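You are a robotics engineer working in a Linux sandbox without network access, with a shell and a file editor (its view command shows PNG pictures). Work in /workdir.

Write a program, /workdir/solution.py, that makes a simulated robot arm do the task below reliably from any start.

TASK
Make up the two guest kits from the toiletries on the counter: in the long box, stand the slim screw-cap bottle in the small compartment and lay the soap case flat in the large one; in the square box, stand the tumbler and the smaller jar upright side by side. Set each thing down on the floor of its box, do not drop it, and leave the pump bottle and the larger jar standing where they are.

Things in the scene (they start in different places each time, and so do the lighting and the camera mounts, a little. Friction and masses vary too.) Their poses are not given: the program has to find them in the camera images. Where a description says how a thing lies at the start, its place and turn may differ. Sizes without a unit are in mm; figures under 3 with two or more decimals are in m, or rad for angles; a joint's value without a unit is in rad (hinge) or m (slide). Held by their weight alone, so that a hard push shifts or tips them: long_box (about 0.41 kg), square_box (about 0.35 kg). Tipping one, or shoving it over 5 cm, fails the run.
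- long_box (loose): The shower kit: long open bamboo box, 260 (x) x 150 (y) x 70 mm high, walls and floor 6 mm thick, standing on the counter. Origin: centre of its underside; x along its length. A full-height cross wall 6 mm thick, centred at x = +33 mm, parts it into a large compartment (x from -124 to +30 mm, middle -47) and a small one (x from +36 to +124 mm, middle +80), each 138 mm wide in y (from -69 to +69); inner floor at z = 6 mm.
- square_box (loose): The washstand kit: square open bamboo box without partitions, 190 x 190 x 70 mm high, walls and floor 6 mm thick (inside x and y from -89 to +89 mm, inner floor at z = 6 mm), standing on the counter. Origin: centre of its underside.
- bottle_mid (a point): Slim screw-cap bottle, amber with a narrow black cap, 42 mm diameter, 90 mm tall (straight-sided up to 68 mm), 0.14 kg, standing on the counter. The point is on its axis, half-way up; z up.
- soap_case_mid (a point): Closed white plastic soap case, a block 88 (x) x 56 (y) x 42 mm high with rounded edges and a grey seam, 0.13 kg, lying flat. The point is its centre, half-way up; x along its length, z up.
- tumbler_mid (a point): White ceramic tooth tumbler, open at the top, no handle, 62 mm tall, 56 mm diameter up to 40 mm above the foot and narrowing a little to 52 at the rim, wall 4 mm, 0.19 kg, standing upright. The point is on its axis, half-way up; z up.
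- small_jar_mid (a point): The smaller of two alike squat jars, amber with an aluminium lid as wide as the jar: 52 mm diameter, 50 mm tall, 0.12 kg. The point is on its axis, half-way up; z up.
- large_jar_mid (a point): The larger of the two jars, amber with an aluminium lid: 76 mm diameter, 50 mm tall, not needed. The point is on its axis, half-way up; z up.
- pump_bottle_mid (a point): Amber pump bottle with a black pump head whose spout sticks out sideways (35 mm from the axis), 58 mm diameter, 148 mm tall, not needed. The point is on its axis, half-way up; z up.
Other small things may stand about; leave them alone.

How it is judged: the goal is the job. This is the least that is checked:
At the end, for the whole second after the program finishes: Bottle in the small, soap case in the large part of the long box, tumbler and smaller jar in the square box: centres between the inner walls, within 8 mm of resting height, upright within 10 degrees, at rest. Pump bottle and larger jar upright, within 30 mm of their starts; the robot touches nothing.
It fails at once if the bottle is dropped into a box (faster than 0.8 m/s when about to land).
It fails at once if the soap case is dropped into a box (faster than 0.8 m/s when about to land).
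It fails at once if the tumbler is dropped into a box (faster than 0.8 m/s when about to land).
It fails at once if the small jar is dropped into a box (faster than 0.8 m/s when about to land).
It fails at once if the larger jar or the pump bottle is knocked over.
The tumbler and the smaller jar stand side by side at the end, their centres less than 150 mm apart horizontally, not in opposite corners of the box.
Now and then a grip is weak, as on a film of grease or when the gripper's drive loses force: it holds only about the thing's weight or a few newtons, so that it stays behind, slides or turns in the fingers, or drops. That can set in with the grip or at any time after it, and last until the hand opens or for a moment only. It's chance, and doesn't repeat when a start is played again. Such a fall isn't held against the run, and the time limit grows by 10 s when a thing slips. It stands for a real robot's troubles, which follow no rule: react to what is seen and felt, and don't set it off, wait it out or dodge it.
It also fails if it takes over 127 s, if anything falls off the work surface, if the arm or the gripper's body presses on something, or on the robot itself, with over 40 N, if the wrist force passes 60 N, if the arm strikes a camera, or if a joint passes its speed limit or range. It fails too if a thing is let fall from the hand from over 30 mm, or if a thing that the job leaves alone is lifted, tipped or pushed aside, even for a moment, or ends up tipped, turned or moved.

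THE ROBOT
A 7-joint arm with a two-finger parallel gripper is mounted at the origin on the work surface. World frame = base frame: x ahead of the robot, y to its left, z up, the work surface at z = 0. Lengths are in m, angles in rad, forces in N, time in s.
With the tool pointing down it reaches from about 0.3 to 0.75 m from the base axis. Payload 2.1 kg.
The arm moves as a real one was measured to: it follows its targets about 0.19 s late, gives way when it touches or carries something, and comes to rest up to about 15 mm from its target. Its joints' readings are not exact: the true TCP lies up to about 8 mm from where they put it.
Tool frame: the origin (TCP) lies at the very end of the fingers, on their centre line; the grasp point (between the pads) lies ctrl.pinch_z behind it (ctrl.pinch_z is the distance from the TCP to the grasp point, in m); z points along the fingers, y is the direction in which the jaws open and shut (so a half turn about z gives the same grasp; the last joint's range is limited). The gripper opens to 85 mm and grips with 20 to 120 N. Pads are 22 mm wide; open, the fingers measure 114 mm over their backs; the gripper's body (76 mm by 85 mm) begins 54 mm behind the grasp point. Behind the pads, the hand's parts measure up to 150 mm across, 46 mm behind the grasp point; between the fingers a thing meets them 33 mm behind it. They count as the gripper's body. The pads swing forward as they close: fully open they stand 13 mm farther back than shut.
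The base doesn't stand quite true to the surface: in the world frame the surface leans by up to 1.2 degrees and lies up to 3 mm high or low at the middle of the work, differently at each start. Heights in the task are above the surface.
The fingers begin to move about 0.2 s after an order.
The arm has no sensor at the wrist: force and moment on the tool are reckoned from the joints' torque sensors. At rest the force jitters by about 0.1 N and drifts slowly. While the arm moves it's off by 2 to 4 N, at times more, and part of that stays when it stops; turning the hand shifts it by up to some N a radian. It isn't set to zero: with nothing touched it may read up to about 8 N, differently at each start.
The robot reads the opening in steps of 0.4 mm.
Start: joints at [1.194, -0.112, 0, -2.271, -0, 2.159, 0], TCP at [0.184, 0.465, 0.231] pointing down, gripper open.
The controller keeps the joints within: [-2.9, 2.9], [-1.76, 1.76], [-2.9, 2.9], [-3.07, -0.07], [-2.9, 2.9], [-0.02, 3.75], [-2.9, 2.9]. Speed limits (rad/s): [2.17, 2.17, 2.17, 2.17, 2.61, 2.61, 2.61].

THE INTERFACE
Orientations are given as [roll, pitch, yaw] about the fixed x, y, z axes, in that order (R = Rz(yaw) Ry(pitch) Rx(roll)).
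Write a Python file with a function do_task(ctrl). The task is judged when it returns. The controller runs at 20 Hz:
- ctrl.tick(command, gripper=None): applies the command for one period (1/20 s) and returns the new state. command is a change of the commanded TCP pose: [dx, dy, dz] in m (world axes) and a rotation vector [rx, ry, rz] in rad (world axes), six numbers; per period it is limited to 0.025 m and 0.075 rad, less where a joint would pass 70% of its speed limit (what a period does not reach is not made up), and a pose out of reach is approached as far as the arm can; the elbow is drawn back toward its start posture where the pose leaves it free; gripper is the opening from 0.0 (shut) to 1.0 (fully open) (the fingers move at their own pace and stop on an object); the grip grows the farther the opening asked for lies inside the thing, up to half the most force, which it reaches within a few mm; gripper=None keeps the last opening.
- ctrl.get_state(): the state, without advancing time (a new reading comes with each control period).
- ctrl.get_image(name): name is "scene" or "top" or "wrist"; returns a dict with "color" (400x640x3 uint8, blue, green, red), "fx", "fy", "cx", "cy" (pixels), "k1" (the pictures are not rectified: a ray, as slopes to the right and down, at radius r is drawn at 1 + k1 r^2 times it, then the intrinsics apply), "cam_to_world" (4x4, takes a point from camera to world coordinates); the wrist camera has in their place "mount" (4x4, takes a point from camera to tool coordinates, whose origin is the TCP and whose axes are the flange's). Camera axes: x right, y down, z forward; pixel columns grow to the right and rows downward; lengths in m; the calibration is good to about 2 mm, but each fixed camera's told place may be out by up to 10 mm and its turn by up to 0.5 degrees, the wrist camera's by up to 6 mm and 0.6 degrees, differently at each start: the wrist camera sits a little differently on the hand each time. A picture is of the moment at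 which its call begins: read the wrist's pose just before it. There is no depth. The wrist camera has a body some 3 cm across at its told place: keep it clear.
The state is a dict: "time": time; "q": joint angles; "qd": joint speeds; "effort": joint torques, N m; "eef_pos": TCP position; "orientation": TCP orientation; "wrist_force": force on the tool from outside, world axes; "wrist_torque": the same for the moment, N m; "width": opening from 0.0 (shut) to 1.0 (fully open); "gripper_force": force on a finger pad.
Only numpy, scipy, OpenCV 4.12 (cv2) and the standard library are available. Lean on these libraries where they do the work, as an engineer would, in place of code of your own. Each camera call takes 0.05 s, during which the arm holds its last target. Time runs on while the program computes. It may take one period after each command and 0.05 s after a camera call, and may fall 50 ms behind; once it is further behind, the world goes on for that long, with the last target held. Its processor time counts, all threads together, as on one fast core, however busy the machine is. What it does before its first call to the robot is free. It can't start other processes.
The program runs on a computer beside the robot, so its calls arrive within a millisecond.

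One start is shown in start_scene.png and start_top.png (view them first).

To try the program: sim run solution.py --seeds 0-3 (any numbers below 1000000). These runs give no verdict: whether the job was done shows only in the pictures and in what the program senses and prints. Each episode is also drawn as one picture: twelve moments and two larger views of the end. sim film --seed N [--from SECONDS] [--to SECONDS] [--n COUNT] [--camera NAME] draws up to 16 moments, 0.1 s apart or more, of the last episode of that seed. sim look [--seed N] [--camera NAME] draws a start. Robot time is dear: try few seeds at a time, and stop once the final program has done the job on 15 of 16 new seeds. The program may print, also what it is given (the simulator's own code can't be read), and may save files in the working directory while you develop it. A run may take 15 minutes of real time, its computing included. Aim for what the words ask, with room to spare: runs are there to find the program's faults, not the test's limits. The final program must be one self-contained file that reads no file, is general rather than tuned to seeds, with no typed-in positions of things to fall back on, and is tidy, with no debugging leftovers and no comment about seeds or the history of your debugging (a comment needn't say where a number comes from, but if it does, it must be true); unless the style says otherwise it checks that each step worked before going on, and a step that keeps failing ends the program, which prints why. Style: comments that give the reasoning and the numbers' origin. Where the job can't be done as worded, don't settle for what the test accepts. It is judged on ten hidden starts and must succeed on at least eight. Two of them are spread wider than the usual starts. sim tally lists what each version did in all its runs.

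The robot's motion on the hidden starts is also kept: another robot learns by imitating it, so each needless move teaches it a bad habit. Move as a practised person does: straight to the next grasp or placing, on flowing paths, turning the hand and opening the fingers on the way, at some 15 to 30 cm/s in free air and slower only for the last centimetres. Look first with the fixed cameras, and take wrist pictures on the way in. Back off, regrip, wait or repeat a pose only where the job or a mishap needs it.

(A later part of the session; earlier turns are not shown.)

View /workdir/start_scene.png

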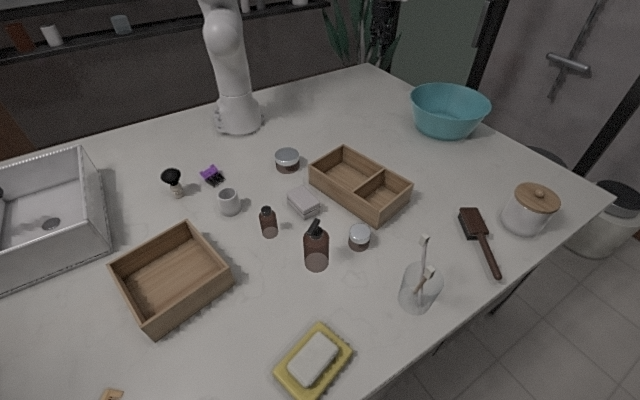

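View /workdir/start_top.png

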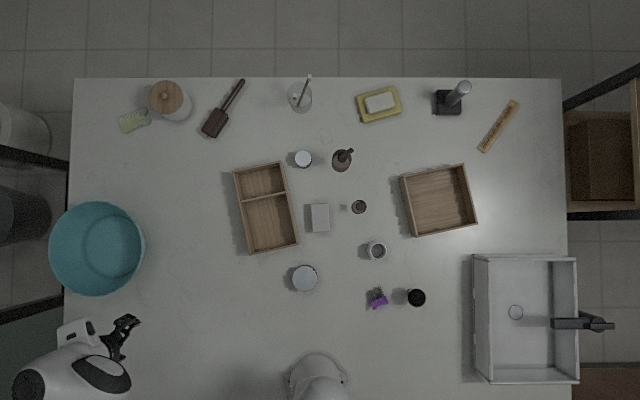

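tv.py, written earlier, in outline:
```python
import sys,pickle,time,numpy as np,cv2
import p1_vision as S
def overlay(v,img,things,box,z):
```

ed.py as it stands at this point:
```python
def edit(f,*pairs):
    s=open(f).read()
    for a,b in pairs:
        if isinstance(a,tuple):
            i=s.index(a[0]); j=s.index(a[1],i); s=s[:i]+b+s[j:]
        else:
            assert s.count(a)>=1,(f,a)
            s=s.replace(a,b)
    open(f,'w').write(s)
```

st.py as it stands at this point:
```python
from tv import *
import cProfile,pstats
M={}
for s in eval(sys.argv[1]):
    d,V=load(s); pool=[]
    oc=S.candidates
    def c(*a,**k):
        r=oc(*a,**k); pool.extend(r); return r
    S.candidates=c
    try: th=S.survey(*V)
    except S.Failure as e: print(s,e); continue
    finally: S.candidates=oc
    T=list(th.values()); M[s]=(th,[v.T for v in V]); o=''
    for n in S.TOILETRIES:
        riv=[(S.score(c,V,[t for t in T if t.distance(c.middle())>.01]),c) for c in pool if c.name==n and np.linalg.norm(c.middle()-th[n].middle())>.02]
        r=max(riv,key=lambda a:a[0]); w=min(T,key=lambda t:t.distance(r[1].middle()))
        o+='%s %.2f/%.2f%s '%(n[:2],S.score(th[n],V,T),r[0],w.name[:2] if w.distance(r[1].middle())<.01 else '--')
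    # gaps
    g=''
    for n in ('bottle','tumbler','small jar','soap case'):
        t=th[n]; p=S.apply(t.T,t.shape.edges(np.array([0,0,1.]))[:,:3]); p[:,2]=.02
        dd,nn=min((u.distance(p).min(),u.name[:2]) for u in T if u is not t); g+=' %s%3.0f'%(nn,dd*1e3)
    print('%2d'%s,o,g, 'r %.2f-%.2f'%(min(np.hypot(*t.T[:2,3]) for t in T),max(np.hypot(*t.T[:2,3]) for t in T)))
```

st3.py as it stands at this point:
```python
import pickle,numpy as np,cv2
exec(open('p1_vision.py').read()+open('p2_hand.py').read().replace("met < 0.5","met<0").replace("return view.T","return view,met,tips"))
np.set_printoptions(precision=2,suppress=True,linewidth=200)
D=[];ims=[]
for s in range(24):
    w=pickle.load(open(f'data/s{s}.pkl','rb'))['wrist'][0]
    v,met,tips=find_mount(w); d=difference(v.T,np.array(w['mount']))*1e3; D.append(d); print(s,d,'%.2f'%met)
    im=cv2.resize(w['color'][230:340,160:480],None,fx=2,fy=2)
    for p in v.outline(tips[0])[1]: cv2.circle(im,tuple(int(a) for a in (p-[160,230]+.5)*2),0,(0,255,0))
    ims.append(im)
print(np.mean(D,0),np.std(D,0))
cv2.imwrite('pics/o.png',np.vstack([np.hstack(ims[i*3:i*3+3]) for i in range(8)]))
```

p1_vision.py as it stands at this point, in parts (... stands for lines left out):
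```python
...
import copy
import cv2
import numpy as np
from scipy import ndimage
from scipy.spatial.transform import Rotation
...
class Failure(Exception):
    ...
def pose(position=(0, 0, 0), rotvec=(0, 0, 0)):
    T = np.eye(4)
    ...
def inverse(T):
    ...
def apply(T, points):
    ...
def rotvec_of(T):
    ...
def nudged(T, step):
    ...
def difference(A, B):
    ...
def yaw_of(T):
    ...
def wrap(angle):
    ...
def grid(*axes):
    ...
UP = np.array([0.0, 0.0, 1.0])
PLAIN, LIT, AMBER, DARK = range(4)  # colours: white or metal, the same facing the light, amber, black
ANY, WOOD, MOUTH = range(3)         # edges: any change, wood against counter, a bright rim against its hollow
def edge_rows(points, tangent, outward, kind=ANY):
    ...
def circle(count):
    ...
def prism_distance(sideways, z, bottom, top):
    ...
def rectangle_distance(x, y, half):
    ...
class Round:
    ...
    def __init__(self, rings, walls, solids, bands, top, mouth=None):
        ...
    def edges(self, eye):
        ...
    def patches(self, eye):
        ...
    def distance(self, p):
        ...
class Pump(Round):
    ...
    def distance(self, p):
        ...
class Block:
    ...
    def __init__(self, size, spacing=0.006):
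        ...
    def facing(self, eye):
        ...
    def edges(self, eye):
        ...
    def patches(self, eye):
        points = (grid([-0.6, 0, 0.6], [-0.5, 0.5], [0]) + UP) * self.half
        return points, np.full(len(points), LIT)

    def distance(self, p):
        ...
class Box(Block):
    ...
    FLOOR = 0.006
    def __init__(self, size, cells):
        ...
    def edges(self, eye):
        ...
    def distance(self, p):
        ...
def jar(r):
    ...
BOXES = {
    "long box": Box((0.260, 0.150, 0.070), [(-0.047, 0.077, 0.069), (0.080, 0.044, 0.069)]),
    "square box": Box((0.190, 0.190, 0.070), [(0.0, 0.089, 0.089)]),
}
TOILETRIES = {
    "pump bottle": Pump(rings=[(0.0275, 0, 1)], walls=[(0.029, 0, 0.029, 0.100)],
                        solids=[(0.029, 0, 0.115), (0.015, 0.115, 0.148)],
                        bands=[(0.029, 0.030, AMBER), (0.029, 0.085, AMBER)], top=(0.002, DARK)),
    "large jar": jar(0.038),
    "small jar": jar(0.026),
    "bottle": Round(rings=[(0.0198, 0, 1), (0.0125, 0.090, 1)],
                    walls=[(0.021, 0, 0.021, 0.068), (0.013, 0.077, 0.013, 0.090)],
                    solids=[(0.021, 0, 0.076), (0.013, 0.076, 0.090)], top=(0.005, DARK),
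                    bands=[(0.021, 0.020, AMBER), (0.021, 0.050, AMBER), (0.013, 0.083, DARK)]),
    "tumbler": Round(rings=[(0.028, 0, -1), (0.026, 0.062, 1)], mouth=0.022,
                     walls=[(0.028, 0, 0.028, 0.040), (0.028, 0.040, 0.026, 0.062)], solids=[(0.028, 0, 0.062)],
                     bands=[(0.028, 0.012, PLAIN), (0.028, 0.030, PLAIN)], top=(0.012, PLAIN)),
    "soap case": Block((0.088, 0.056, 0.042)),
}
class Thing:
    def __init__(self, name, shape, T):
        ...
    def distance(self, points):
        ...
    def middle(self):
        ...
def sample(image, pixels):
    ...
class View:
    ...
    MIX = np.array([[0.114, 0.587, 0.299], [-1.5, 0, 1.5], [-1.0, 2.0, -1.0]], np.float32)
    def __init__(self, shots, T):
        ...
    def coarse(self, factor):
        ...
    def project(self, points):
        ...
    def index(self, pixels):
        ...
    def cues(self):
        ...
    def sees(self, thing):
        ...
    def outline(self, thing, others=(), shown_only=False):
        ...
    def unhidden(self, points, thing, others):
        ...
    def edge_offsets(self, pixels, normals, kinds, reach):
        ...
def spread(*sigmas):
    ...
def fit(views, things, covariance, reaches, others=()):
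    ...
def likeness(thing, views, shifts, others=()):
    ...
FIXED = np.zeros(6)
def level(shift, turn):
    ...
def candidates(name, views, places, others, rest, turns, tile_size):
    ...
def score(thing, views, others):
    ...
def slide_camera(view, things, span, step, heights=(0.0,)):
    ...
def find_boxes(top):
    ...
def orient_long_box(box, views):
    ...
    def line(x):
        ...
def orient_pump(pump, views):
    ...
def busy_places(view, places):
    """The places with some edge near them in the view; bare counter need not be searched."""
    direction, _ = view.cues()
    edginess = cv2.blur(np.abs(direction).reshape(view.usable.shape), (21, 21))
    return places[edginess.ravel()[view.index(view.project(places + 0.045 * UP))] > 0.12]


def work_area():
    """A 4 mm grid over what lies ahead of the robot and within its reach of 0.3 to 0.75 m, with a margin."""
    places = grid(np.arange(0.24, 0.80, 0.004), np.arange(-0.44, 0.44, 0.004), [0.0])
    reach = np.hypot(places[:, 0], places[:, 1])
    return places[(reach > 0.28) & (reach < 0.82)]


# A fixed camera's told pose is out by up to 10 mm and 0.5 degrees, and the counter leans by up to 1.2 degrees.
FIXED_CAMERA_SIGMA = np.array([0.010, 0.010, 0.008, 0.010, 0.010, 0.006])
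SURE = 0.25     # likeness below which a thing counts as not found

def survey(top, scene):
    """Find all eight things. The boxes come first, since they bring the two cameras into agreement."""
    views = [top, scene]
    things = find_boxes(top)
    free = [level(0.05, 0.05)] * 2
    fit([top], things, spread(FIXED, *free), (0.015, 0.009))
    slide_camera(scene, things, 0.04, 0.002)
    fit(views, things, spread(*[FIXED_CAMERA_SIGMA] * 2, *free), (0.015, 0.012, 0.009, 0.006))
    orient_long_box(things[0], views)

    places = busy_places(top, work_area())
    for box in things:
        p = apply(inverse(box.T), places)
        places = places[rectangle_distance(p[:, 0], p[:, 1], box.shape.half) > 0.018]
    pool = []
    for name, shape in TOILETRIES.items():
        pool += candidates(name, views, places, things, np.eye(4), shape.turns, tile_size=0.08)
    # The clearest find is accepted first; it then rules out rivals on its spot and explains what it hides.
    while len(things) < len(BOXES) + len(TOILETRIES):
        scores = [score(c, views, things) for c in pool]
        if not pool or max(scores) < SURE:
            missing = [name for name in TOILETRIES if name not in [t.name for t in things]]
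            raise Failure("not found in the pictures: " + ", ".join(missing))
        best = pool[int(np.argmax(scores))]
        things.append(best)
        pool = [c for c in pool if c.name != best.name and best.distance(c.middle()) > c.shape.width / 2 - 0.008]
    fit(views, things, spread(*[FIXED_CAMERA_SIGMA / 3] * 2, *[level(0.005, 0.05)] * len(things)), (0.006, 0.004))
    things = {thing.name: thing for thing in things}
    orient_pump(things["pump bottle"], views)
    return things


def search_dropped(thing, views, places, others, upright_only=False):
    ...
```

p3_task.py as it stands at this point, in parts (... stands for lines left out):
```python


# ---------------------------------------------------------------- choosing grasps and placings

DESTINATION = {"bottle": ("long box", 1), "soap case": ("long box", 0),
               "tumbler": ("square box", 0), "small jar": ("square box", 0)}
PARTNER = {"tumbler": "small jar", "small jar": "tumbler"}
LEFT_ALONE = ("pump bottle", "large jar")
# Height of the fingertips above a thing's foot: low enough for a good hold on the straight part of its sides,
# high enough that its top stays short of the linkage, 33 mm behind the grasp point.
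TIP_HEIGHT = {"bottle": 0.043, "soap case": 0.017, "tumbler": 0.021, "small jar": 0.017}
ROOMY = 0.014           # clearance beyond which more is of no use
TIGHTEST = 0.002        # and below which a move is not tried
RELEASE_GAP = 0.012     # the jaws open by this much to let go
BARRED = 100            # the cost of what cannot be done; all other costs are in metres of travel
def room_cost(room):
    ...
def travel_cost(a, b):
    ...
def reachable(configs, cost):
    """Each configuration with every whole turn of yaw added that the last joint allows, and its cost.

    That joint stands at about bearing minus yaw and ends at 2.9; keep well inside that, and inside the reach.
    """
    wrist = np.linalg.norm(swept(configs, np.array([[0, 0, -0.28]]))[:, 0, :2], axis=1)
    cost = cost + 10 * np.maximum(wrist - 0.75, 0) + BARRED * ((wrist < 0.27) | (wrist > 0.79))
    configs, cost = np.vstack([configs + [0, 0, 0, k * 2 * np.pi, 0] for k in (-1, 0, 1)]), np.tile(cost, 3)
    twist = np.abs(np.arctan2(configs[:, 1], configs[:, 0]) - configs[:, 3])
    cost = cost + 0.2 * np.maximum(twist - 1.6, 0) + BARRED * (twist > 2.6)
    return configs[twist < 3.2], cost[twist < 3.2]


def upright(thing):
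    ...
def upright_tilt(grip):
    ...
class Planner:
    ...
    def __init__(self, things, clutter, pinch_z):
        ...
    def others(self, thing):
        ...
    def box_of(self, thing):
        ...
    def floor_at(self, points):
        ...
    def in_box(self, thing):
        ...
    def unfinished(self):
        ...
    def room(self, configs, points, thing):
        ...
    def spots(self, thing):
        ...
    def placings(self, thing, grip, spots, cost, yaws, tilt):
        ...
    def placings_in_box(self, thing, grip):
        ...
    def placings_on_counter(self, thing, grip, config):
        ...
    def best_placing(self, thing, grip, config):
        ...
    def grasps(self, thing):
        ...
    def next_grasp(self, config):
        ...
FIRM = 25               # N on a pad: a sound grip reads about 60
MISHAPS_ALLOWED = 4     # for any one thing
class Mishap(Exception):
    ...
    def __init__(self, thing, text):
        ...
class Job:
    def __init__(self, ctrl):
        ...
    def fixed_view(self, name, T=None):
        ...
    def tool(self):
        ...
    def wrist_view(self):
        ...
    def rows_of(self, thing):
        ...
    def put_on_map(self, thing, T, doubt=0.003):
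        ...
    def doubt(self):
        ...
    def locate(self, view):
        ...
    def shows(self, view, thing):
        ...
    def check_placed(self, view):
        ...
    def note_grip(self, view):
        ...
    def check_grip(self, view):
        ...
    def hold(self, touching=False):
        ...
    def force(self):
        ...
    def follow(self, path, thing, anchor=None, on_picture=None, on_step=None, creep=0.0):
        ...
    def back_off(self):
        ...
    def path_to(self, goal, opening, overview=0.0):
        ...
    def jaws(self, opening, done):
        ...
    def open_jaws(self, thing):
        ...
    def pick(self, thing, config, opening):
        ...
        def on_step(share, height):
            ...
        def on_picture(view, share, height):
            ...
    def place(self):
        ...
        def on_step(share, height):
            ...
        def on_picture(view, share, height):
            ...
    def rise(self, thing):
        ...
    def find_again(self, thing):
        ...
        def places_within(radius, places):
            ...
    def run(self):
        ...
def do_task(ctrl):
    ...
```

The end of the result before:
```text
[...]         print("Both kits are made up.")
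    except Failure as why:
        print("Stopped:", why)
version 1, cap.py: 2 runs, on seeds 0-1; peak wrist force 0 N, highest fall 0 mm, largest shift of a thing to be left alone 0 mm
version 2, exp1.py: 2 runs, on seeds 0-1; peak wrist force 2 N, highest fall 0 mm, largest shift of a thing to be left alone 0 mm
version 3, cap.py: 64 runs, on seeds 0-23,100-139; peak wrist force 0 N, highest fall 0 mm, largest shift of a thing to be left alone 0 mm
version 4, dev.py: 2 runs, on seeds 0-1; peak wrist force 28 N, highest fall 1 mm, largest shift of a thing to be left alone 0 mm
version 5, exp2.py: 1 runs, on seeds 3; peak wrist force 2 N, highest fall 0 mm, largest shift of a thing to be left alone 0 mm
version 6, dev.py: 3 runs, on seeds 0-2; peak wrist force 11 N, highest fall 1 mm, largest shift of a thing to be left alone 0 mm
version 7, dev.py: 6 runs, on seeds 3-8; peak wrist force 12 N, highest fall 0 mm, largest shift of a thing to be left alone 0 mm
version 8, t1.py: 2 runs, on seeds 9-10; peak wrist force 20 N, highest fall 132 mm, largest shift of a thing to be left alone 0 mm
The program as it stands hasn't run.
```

```bash
cd /workdir; cat > sh3.py <<'E'
from tv import *
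ims=[]
for s in (51,60,57):
    d,V=load(s)
    a=cv2.resize(np.clip(d['top'][0]['color'][60:360,130:510]*1.3,0,255).astype(np.uint8),None,fx=2,fy=2,interpolation=cv2.INTER_CUBIC)
    b=cv2.resize(np.clip(d['scene'][0]['color'][60:360,90:490]*1.3,0,255).astype(np.uint8),None,fx=2,fy=2,interpolation=cv2.INTER_CUBIC)
    ims.append(np.hstack([a,b]))
cv2.imwrite('pics/o.png',np.vstack(ims))
E
OMP_NUM_THREADS=1 python3 sh3.py
```

View /workdir/pics/o.png

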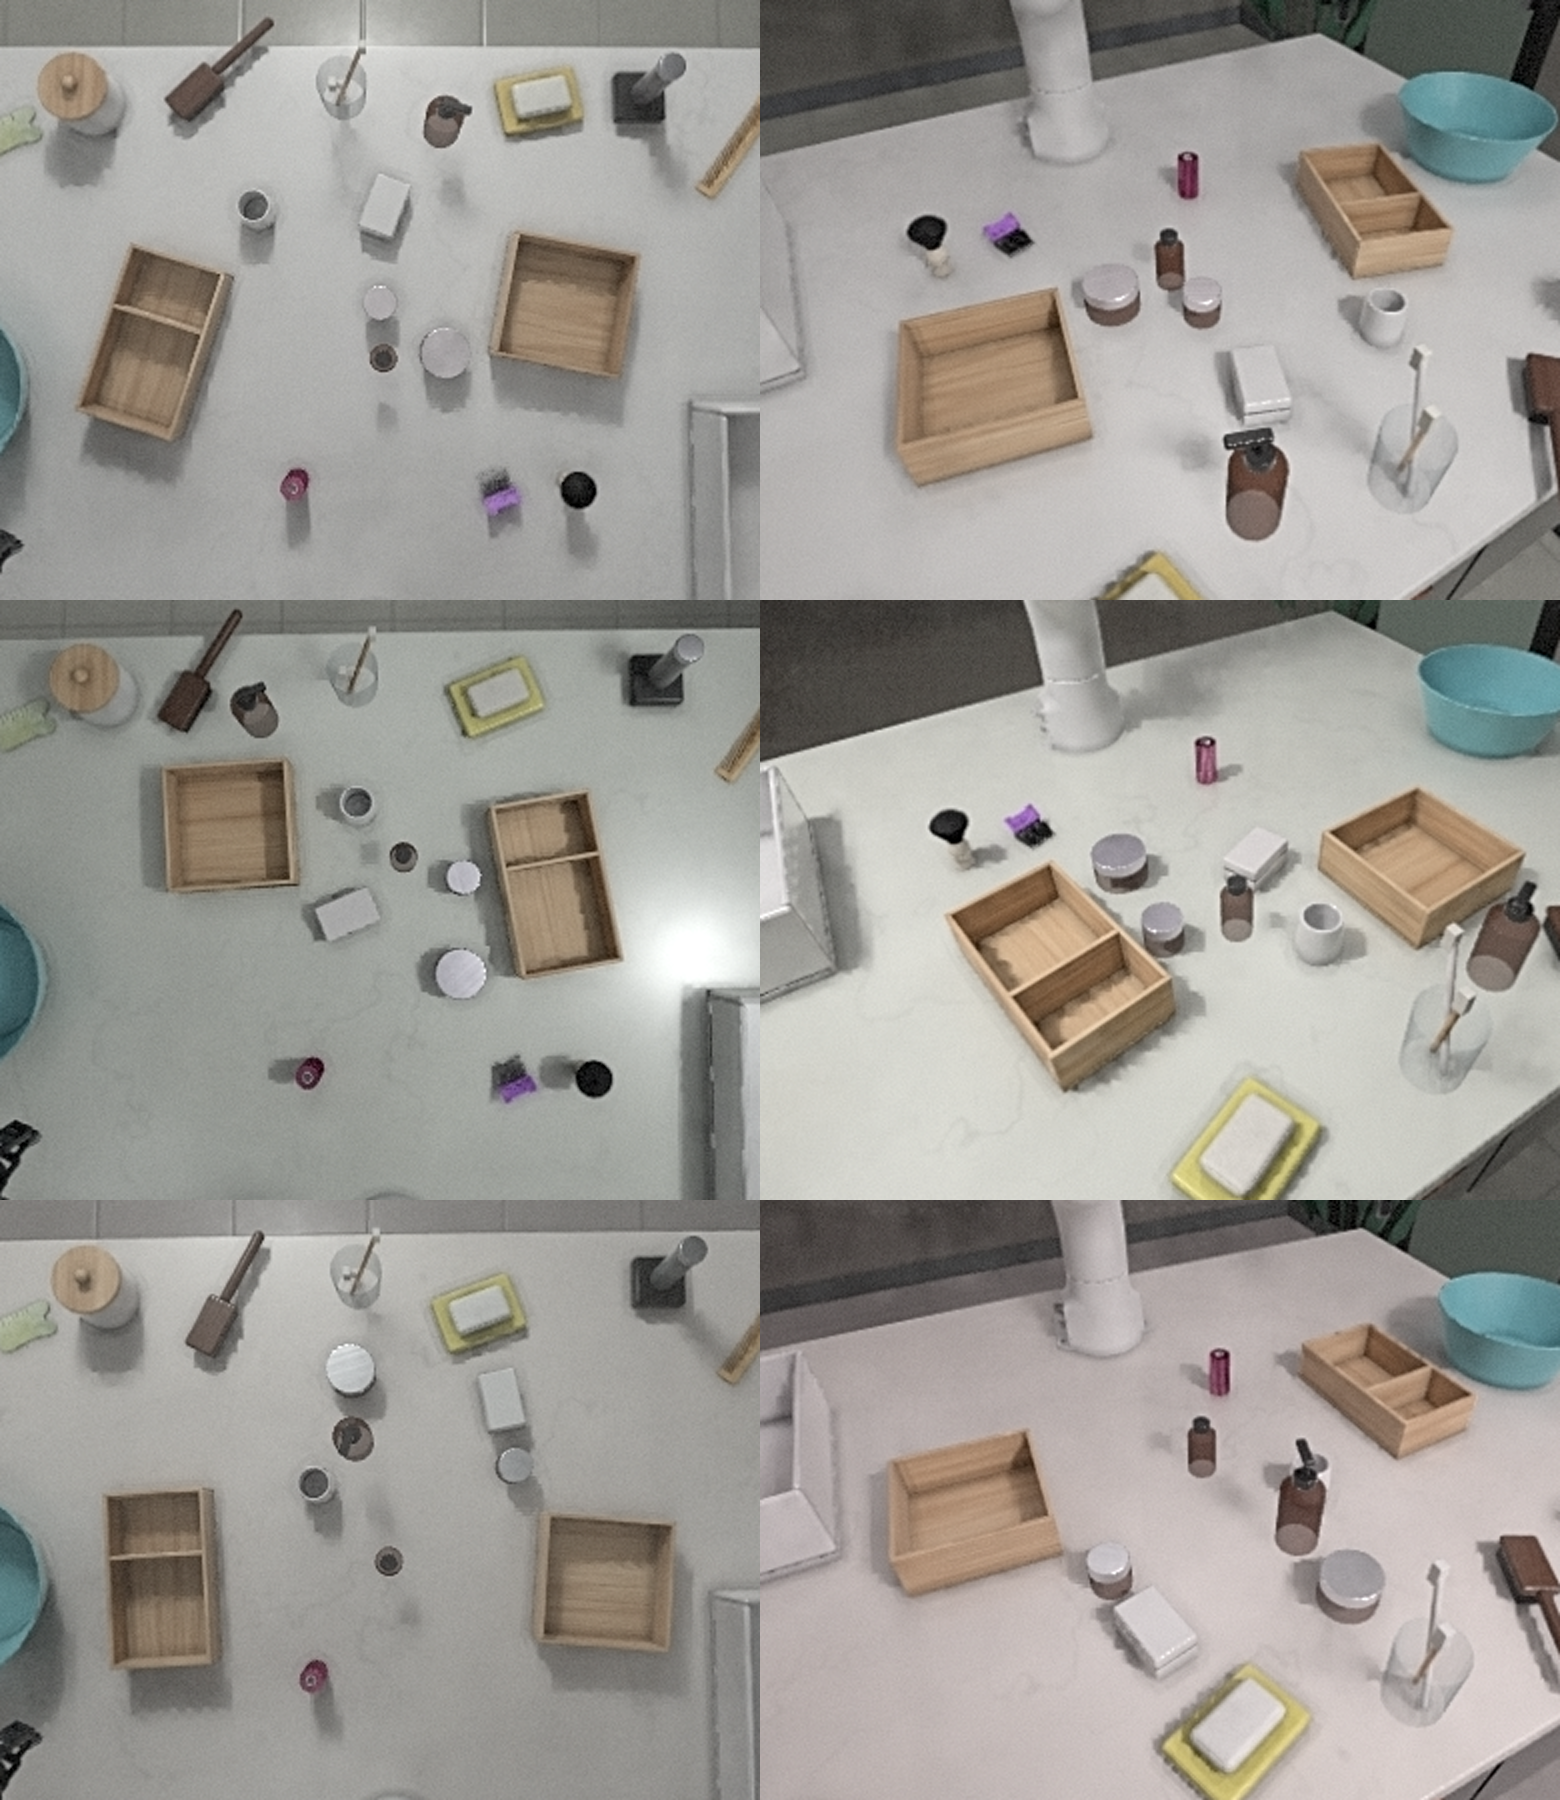

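```bash
cd /workdir; cat > e.py <<'E'
from ed import edit
edit('p1_vision.py',
('''        points = (grid([-0.6, 0, 0.6], [-0.5, 0.5], [0]) + UP) * self.half
        return points, np.full(len(points), LIT)
''','''        """The top and, unless seen from above, the foot of the near sides, which a bar in a dish would lack."""
        top = (grid([-0.6, 0.6], [-0.5, 0.5], [1]) + UP) * self.half
        sides = np.vstack([grid([-1, 1], [-0.5, 0.5], [-0.7]), grid([-0.6, 0, 0.6], [-1, 1], [-0.7])])
        sides = (sides[np.trunc(sides) @ eye > 0.3 * np.linalg.norm(eye)] + UP) * self.half
        return np.vstack([top, sides]), np.repeat([LIT, PLAIN], [len(top), len(sides)])
'''),
('''def work_area():
    """A 4 mm grid over what lies ahead of the robot and within its reach of 0.3 to 0.75 m, with a margin."""
    places = grid(np.arange(0.24, 0.80, 0.004), np.arange(-0.44, 0.44, 0.004), [0.0])
    reach = np.hypot(places[:, 0], places[:, 1])
    return places[(reach > 0.28) & (reach < 0.82)]
''','''REACH = 0.79    # the task's "about 0.75 m" with a margin: nothing to be moved lies farther out
LEFT_ALONE = ("pump bottle", "large jar")


def work_area(limit=REACH):
    """A 4 mm grid over the counter ahead of the robot, out to a limit."""
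    places = grid(np.arange(0.20, limit, 0.004), np.arange(-0.5, 0.5, 0.004), [0.0])
    reach = np.hypot(places[:, 0], places[:, 1])
    return places[(reach > 0.27) & (reach < limit)]
'''),
('places = busy_places(top, work_area())\n    for box','places = busy_places(top, work_area(REACH + 0.14))       # the things left alone may stand out of reach\n    for box'),
('''        pool += candidates(name, views, places, things,''','''        possible = places if name in LEFT_ALONE else places[np.linalg.norm(places, axis=1) < REACH]
        pool += candidates(name, views, possible, things,'''),
)
edit('p3_task.py',('LEFT_ALONE = ("pump bottle", "large jar")\n',''),('(wrist > 0.79)','(wrist > REACH)'))
E
python3 e.py; sed -i 's/^    print(.%2d.%s,o,g, .*$/    print("%2d"%s,o,g," ".join("%s %.2f,%.2f"%(k[:2],*t.T[:2,3]) for k,t in th.items() if np.hypot(*t.T[:2,3])>.72 or abs(t.T[1,3])>.36 or np.hypot(*t.T[:2,3])<.36))/' st.py; nproc
for r in 0,16 16,32 32,48 48,64; do OMP_NUM_THREADS=1 python3 st.py "range($r)" > st_$r.txt & done; wait; cat st_0,16.txt st_16,32.txt st_32,48.txt st_48,64.txt; rm st_*.txt
```

```text
4
 0 pu 0.63/0.06bo la 0.69/0.37-- sm 0.64/0.32la bo 0.59/0.20-- tu 0.63/0.15-- so 0.47/0.33sm   sm 32 pu 42 bo 31 lo 37 pu 0.72,-0.08
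 1 pu 0.59/0.14pu la 0.59/0.37-- sm 0.54/0.36la bo 0.61/0.34pu tu 0.60/0.46-- so 0.54/0.30--   tu 69 lo 35 pu 29 sm 49 sq 0.59,0.40 la 0.29,-0.07
 2 pu 0.66/0.16-- la 0.63/0.39-- sm 0.60/0.24so bo 0.64/0.28pu tu 0.59/0.20so so 0.66/0.28--   pu 59 so 58 so 55 pu 32 
 3 pu 0.75/0.16-- la 0.61/0.41-- sm 0.46/0.28la bo 0.62/0.39pu tu 0.52/0.26-- so 0.51/0.26sm   lo110 sq 32 so 31 sm 31 lo 0.56,-0.37
 4 pu 0.76/0.14pu la 0.69/0.42-- sm 0.61/0.31la bo 0.63/0.25pu tu 0.59/0.24-- so 0.63/0.30so   pu 37 lo 56 la 45 tu 57 pu 0.73,0.08
 5 pu 0.69/0.11bo la 0.66/0.36-- sm 0.52/0.33la bo 0.59/0.25pu tu 0.64/0.27-- so 0.65/0.33so   lo 30 la 70 so 40 sm 40 la 0.73,0.05
 6 pu 0.72/0.36pu la 0.57/0.29-- sm 0.59/0.27la bo 0.60/0.31pu tu 0.56/0.23sm so 0.48/0.22--   la 42 so 33 sq 77 la 30 
 7 pu 0.76/0.27pu la 0.65/0.34-- sm 0.55/0.27la bo 0.62/0.32pu tu 0.58/0.29-- so 0.55/0.30so   pu 68 sm 52 pu 50 bo 68 lo 0.50,-0.36
 8 pu 0.75/0.19bo la 0.66/0.33-- sm 0.53/0.25la bo 0.62/0.34pu tu 0.61/0.32-- so 0.54/0.32sm   tu 40 bo 41 pu 29 la 33 
 9 pu 0.62/0.17bo la 0.69/0.38-- sm 0.59/0.34la bo 0.65/0.27pu tu 0.64/0.30-- so 0.60/0.33so   pu 64 pu 68 lo 29 sm 64 la 0.73,0.10
10 pu 0.67/0.04-- la 0.62/0.37-- sm 0.53/0.32tu bo 0.43/0.25-- tu 0.67/0.35-- so 0.61/0.40so   sm 51 sq 54 bo 49 pu 40 lo 0.48,0.36
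11 pu 0.75/0.11-- la 0.62/0.36-- sm 0.48/0.33la bo 0.75/0.29pu tu 0.60/0.27-- so 0.55/0.31la   la 68 sm 59 so 33 sm 33 
12 pu 0.77/0.18bo la 0.63/0.36-- sm 0.51/0.27la bo 0.56/0.34pu tu 0.56/0.20la so 0.49/0.32so   sq 31 so 31 so 35 tu 29 
13 pu 0.70/0.14-- la 0.62/0.37-- sm 0.56/0.24la bo 0.65/0.26pu tu 0.60/0.31sm so 0.58/0.30tu   tu 47 bo 48 la 56 sq 39 
14 pu 0.78/0.16-- la 0.71/0.39-- sm 0.59/0.29la bo 0.62/0.36pu tu 0.59/0.34sm so 0.59/0.31--   tu 47 sq 37 so 44 pu 40 
15 pu 0.71/0.19-- la 0.69/0.37-- sm 0.63/0.28la bo 0.71/0.28pu tu 0.59/0.27sm so 0.38/0.25sm   pu 55 sm 58 tu 56 pu 34 sq 0.54,-0.37
16 pu 0.73/0.15-- la 0.55/0.35-- sm 0.57/0.28la bo 0.60/0.25pu tu 0.57/0.22-- so 0.49/0.33so   sm 34 sm 46 bo 33 la 59 
17 pu 0.71/0.11bo la 0.74/0.39-- sm 0.69/0.38la bo 0.63/0.35pu tu 0.62/0.25-- so 0.54/0.28la   sq 34 so 33 pu 87 tu 31 
18 pu 0.67/0.21pu la 0.60/0.33-- sm 0.50/0.29la bo 0.60/0.24pu tu 0.52/0.19-- so 0.52/0.32so   lo 33 pu 53 bo 42 lo 44 
19 pu 0.71/0.17bo la 0.72/0.35-- sm 0.62/0.38la bo 0.67/0.32pu tu 0.62/0.31sm so 0.57/0.26--   so 72 lo 42 bo 87 pu 39 
20 pu 0.75/0.16pu la 0.59/0.54-- sm 0.57/0.28la bo 0.62/0.25pu tu 0.61/0.28-- so 0.54/0.28--   pu 38 pu 60 lo 49 bo 39 
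21 pu 0.75/0.18bo la 0.56/0.48-- sm 0.50/0.35la bo 0.69/0.29pu tu 0.54/0.31sm so 0.58/0.29--   la 70 bo 83 sq 72 pu 26 sq 0.59,-0.37 tu 0.72,0.04
22 pu 0.68/0.16bo la 0.67/0.36-- sm 0.57/0.23la bo 0.67/0.32pu tu 0.60/0.25so so 0.54/0.33so   sm 42 lo 67 bo 41 la 82 
23 pu 0.75/0.10pu la 0.65/0.43-- sm 0.63/0.33la bo 0.65/0.34pu tu 0.50/0.34sm so 0.49/0.27sm   sm 30 sq 32 bo 29 la 46 la 0.75,0.15
24 pu 0.76/0.21bo la 0.69/0.34-- sm 0.67/0.33la bo 0.61/0.40pu tu 0.65/0.33-- so 0.64/0.27sm   sm 56 lo 65 bo 55 pu 60 
25 pu 0.72/0.32bo la 0.68/0.39-- sm 0.59/0.29la bo 0.60/0.33-- tu 0.58/0.27-- so 0.64/0.30--   sq110 sm 64 pu 33 la 47 
26 pu 0.72/0.17pu la 0.67/0.39-- sm 0.57/0.34la bo 0.65/0.31pu tu 0.62/0.26sm so 0.62/0.24--   so 33 sm 48 tu 46 bo 33 
27 pu 0.70/0.14pu la 0.69/0.34-- sm 0.60/0.43la bo 0.66/0.30pu tu 0.61/0.22so so 0.53/0.28so   so 40 pu 58 lo 30 sm 30 pu 0.33,0.04
28 pu 0.76/0.25pu la 0.69/0.39-- sm 0.64/0.36la bo 0.61/0.33pu tu 0.59/0.31so so 0.64/0.41so   la 85 la 38 tu 47 lo 38 sq 0.57,0.39
29 pu 0.65/0.14bo la 0.59/0.36-- sm 0.60/0.19la bo 0.57/0.26pu tu 0.56/0.36sm so 0.56/0.30--   pu 30 pu 32 sq 72 bo 41 so 0.72,-0.03
30 pu 0.74/0.25bo la 0.63/0.33-- sm 0.62/0.33la bo 0.64/0.39pu tu 0.65/0.19sm so 0.56/0.33so   tu 35 bo 36 bo 65 lo 45 sq 0.52,0.39
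31 pu 0.76/0.10-- la 0.64/0.38-- sm 0.66/0.30la bo 0.67/0.36pu tu 0.54/0.23sm so 0.56/0.31--   la 66 sm 67 la 59 tu 97 lo 0.60,0.36 sq 0.40,-0.37
32 pu 0.74/0.26bo la 0.70/0.32-- sm 0.65/0.35la bo 0.63/0.34pu tu 0.58/0.23la so 0.61/0.30so   pu 42 sm 40 tu 38 pu 46 la 0.74,0.11
33 pu 0.61/0.10bo la 0.76/0.35-- sm 0.64/0.41la bo 0.43/0.32pu tu 0.61/0.24-- so 0.59/0.39so   so 60 sq120 pu 34 bo 61 
34 pu 0.72/0.14pu la 0.63/0.44-- sm 0.56/0.26la bo 0.64/0.32pu tu 0.65/0.36-- so 0.50/0.32sm   lo 89 sq 48 la 34 sq 34 
35 pu 0.63/0.39bo la 0.69/0.41-- sm 0.63/0.30la bo 0.54/0.35pu tu 0.63/0.20sm so 0.49/0.31--   pu 28 sq 96 la 29 sm 51 sq 0.51,0.40
36 pu 0.70/0.21-- la 0.62/0.38-- sm 0.52/0.30la bo 0.66/0.29pu tu 0.64/0.27sm so 0.65/0.31--   pu 30 lo 62 bo 56 pu 31 
37 pu 0.67/0.11-- la 0.63/0.41-- sm 0.61/0.27la bo 0.63/0.29pu tu 0.58/0.30sm so 0.58/0.28--   sm 65 pu 99 bo 63 sm 76 lo 0.48,0.40 bo 0.74,0.01
38 pu 0.70/0.05-- la 0.67/0.37-- sm 0.62/0.28la bo 0.57/0.33pu tu 0.66/0.32sm so 0.64/0.37so   la 36 pu 51 lo 42 pu 40 
39 pu 0.72/0.10bo la 0.61/0.35-- sm 0.56/0.30la bo 0.60/0.23-- tu 0.65/0.36-- so 0.57/0.31tu   lo 52 so124 pu 36 sm 43 sq 0.57,-0.38
40 pu 0.76/0.12-- la 0.64/0.35-- sm 0.63/0.33la bo 0.53/0.31pu tu 0.58/0.19sm so 0.56/0.28la   pu 28 lo 49 so 62 la 29 pu 0.72,-0.08
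41 pu 0.77/0.11bo la 0.70/0.34-- sm 0.61/0.39la bo 0.64/0.34pu tu 0.65/0.23-- so 0.59/0.20la   sm 31 la 36 bo 30 pu 94 
42 pu 0.76/0.36pu la 0.51/0.31-- sm 0.59/0.35la bo 0.63/0.30pu tu 0.60/0.22tu so 0.59/0.27so   la 54 sm 54 tu 52 pu 33 
43 pu 0.71/0.08bo la 0.67/0.40-- sm 0.69/0.31la bo 0.62/0.24pu tu 0.60/0.36sm so 0.58/0.37sm   la 37 bo 51 pu 57 la 65 sq 0.52,-0.43
44 pu 0.76/0.13bo la 0.59/0.35-- sm 0.47/0.25-- bo 0.61/0.33pu tu 0.54/0.28-- so 0.53/0.26--   tu 35 bo 35 la 34 pu 42 
45 pu 0.74/0.15pu la 0.73/0.37-- sm 0.57/0.30la bo 0.54/0.29pu tu 0.57/0.25la so 0.65/0.28la   sq 50 pu 31 so106 pu 59 lo 0.39,0.38
46 pu 0.73/0.14bo la 0.60/0.35-- sm 0.50/0.30la bo 0.64/0.26pu tu 0.58/0.26-- so 0.53/0.29so   so 46 sq 34 tu 47 la 41 lo 0.58,-0.40
47 pu 0.71/0.19bo la 0.56/0.33-- sm 0.63/0.22la bo 0.64/0.35pu tu 0.57/0.28-- so 0.55/0.30sm   lo 33 sm 34 tu 32 sq 42 
48 pu 0.67/0.28pu la 0.73/0.35-- sm 0.68/0.33la bo 0.72/0.33pu tu 0.65/0.20la so 0.64/0.30la   tu 32 bo 33 la 36 lo 36 la 0.77,-0.02
49 pu 0.78/0.10bo la 0.67/0.36-- sm 0.58/0.28la bo 0.62/0.30pu tu 0.49/0.28-- so 0.56/0.24sm   sq 37 pu 42 so 89 lo 35 
50 pu 0.74/0.17pu la 0.61/0.35-- sm 0.53/0.24la bo 0.61/0.34pu tu 0.54/0.30-- so 0.54/0.31sm   so 32 la 65 so 57 bo 30 lo 0.51,0.39
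51 pu 0.69/0.07bo la 0.57/0.35-- sm 0.54/0.29la bo 0.69/0.21-- tu 0.53/0.23so so 0.53/0.31so   la 37 lo 86 bo 38 pu 75 pu 0.82,-0.12
52 pu 0.69/0.15bo la 0.67/0.36-- sm 0.66/0.40la bo 0.61/0.36pu tu 0.70/0.35-- so 0.45/0.28sm   la 33 sm 46 so 32 sm 31 
53 pu 0.70/0.12bo la 0.67/0.23-- sm 0.58/0.26la bo 0.66/0.31pu tu 0.63/0.28sm so 0.57/0.32--   pu 54 pu 63 so 30 sm 30 lo 0.44,0.37
54 pu 0.59/0.20pu la 0.70/0.35-- sm 0.59/0.25la bo 0.63/0.29pu tu 0.63/0.24-- so 0.61/0.37so   sq 32 la 31 tu121 sq 39 lo 0.56,-0.40
55 pu 0.72/0.14bo la 0.56/0.32-- sm 0.54/0.27la bo 0.61/0.28pu tu 0.69/0.17sm so 0.56/0.28so   la 33 so 45 so 77 tu 43 la 0.72,0.08
56 pu 0.73/0.21pu la 0.72/0.34-- sm 0.63/0.37la bo 0.64/0.33-- tu 0.63/0.24sm so 0.54/0.30sm   sq122 sm 45 tu 43 la 33 sq 0.44,-0.37
57 pu 0.76/0.22bo la 0.66/0.38-- sm 0.64/0.25la bo 0.72/0.28pu tu 0.54/0.25la so 0.54/0.23la   tu114 pu 31 so 34 sm 34 
58 pu 0.75/0.21-- la 0.71/0.34-- sm 0.58/0.36la bo 0.67/0.32pu tu 0.59/0.26-- so 0.58/0.27la   tu 54 bo 54 lo 31 bo 79 sq 0.56,-0.39
59 pu 0.74/0.12pu la 0.66/0.31-- sm 0.63/0.29la bo 0.62/0.38pu tu 0.51/0.29so so 0.60/0.31sm   so 44 pu 32 bo 84 bo 46 sq 0.48,0.38 la 0.73,0.03
60 pu 0.77/0.10bo la 0.73/0.34-- sm 0.64/0.37la bo 0.62/0.15-- tu 0.60/0.23sm so 0.53/0.29la   so 49 bo 61 lo 28 sq 47 pu 0.83,0.20
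61 pu 0.61/0.13bo la 0.60/0.40-- sm 0.61/0.27la bo 0.68/0.23-- tu 0.55/0.26sm so 0.55/0.26la   tu 47 bo 48 lo 61 bo 57 
62 pu 0.76/0.19bo la 0.63/0.33-- sm 0.55/0.27la bo 0.70/0.31pu tu 0.56/0.28sm so 0.49/0.24--   la 53 lo137 la 52 la 59 lo 0.41,0.39
63 pu 0.69/0.09-- la 0.64/0.39-- sm 0.60/0.26la bo 0.63/0.32pu tu 0.53/0.32sm so 0.49/0.27la   pu 51 la 38 sq 46 la 48
```

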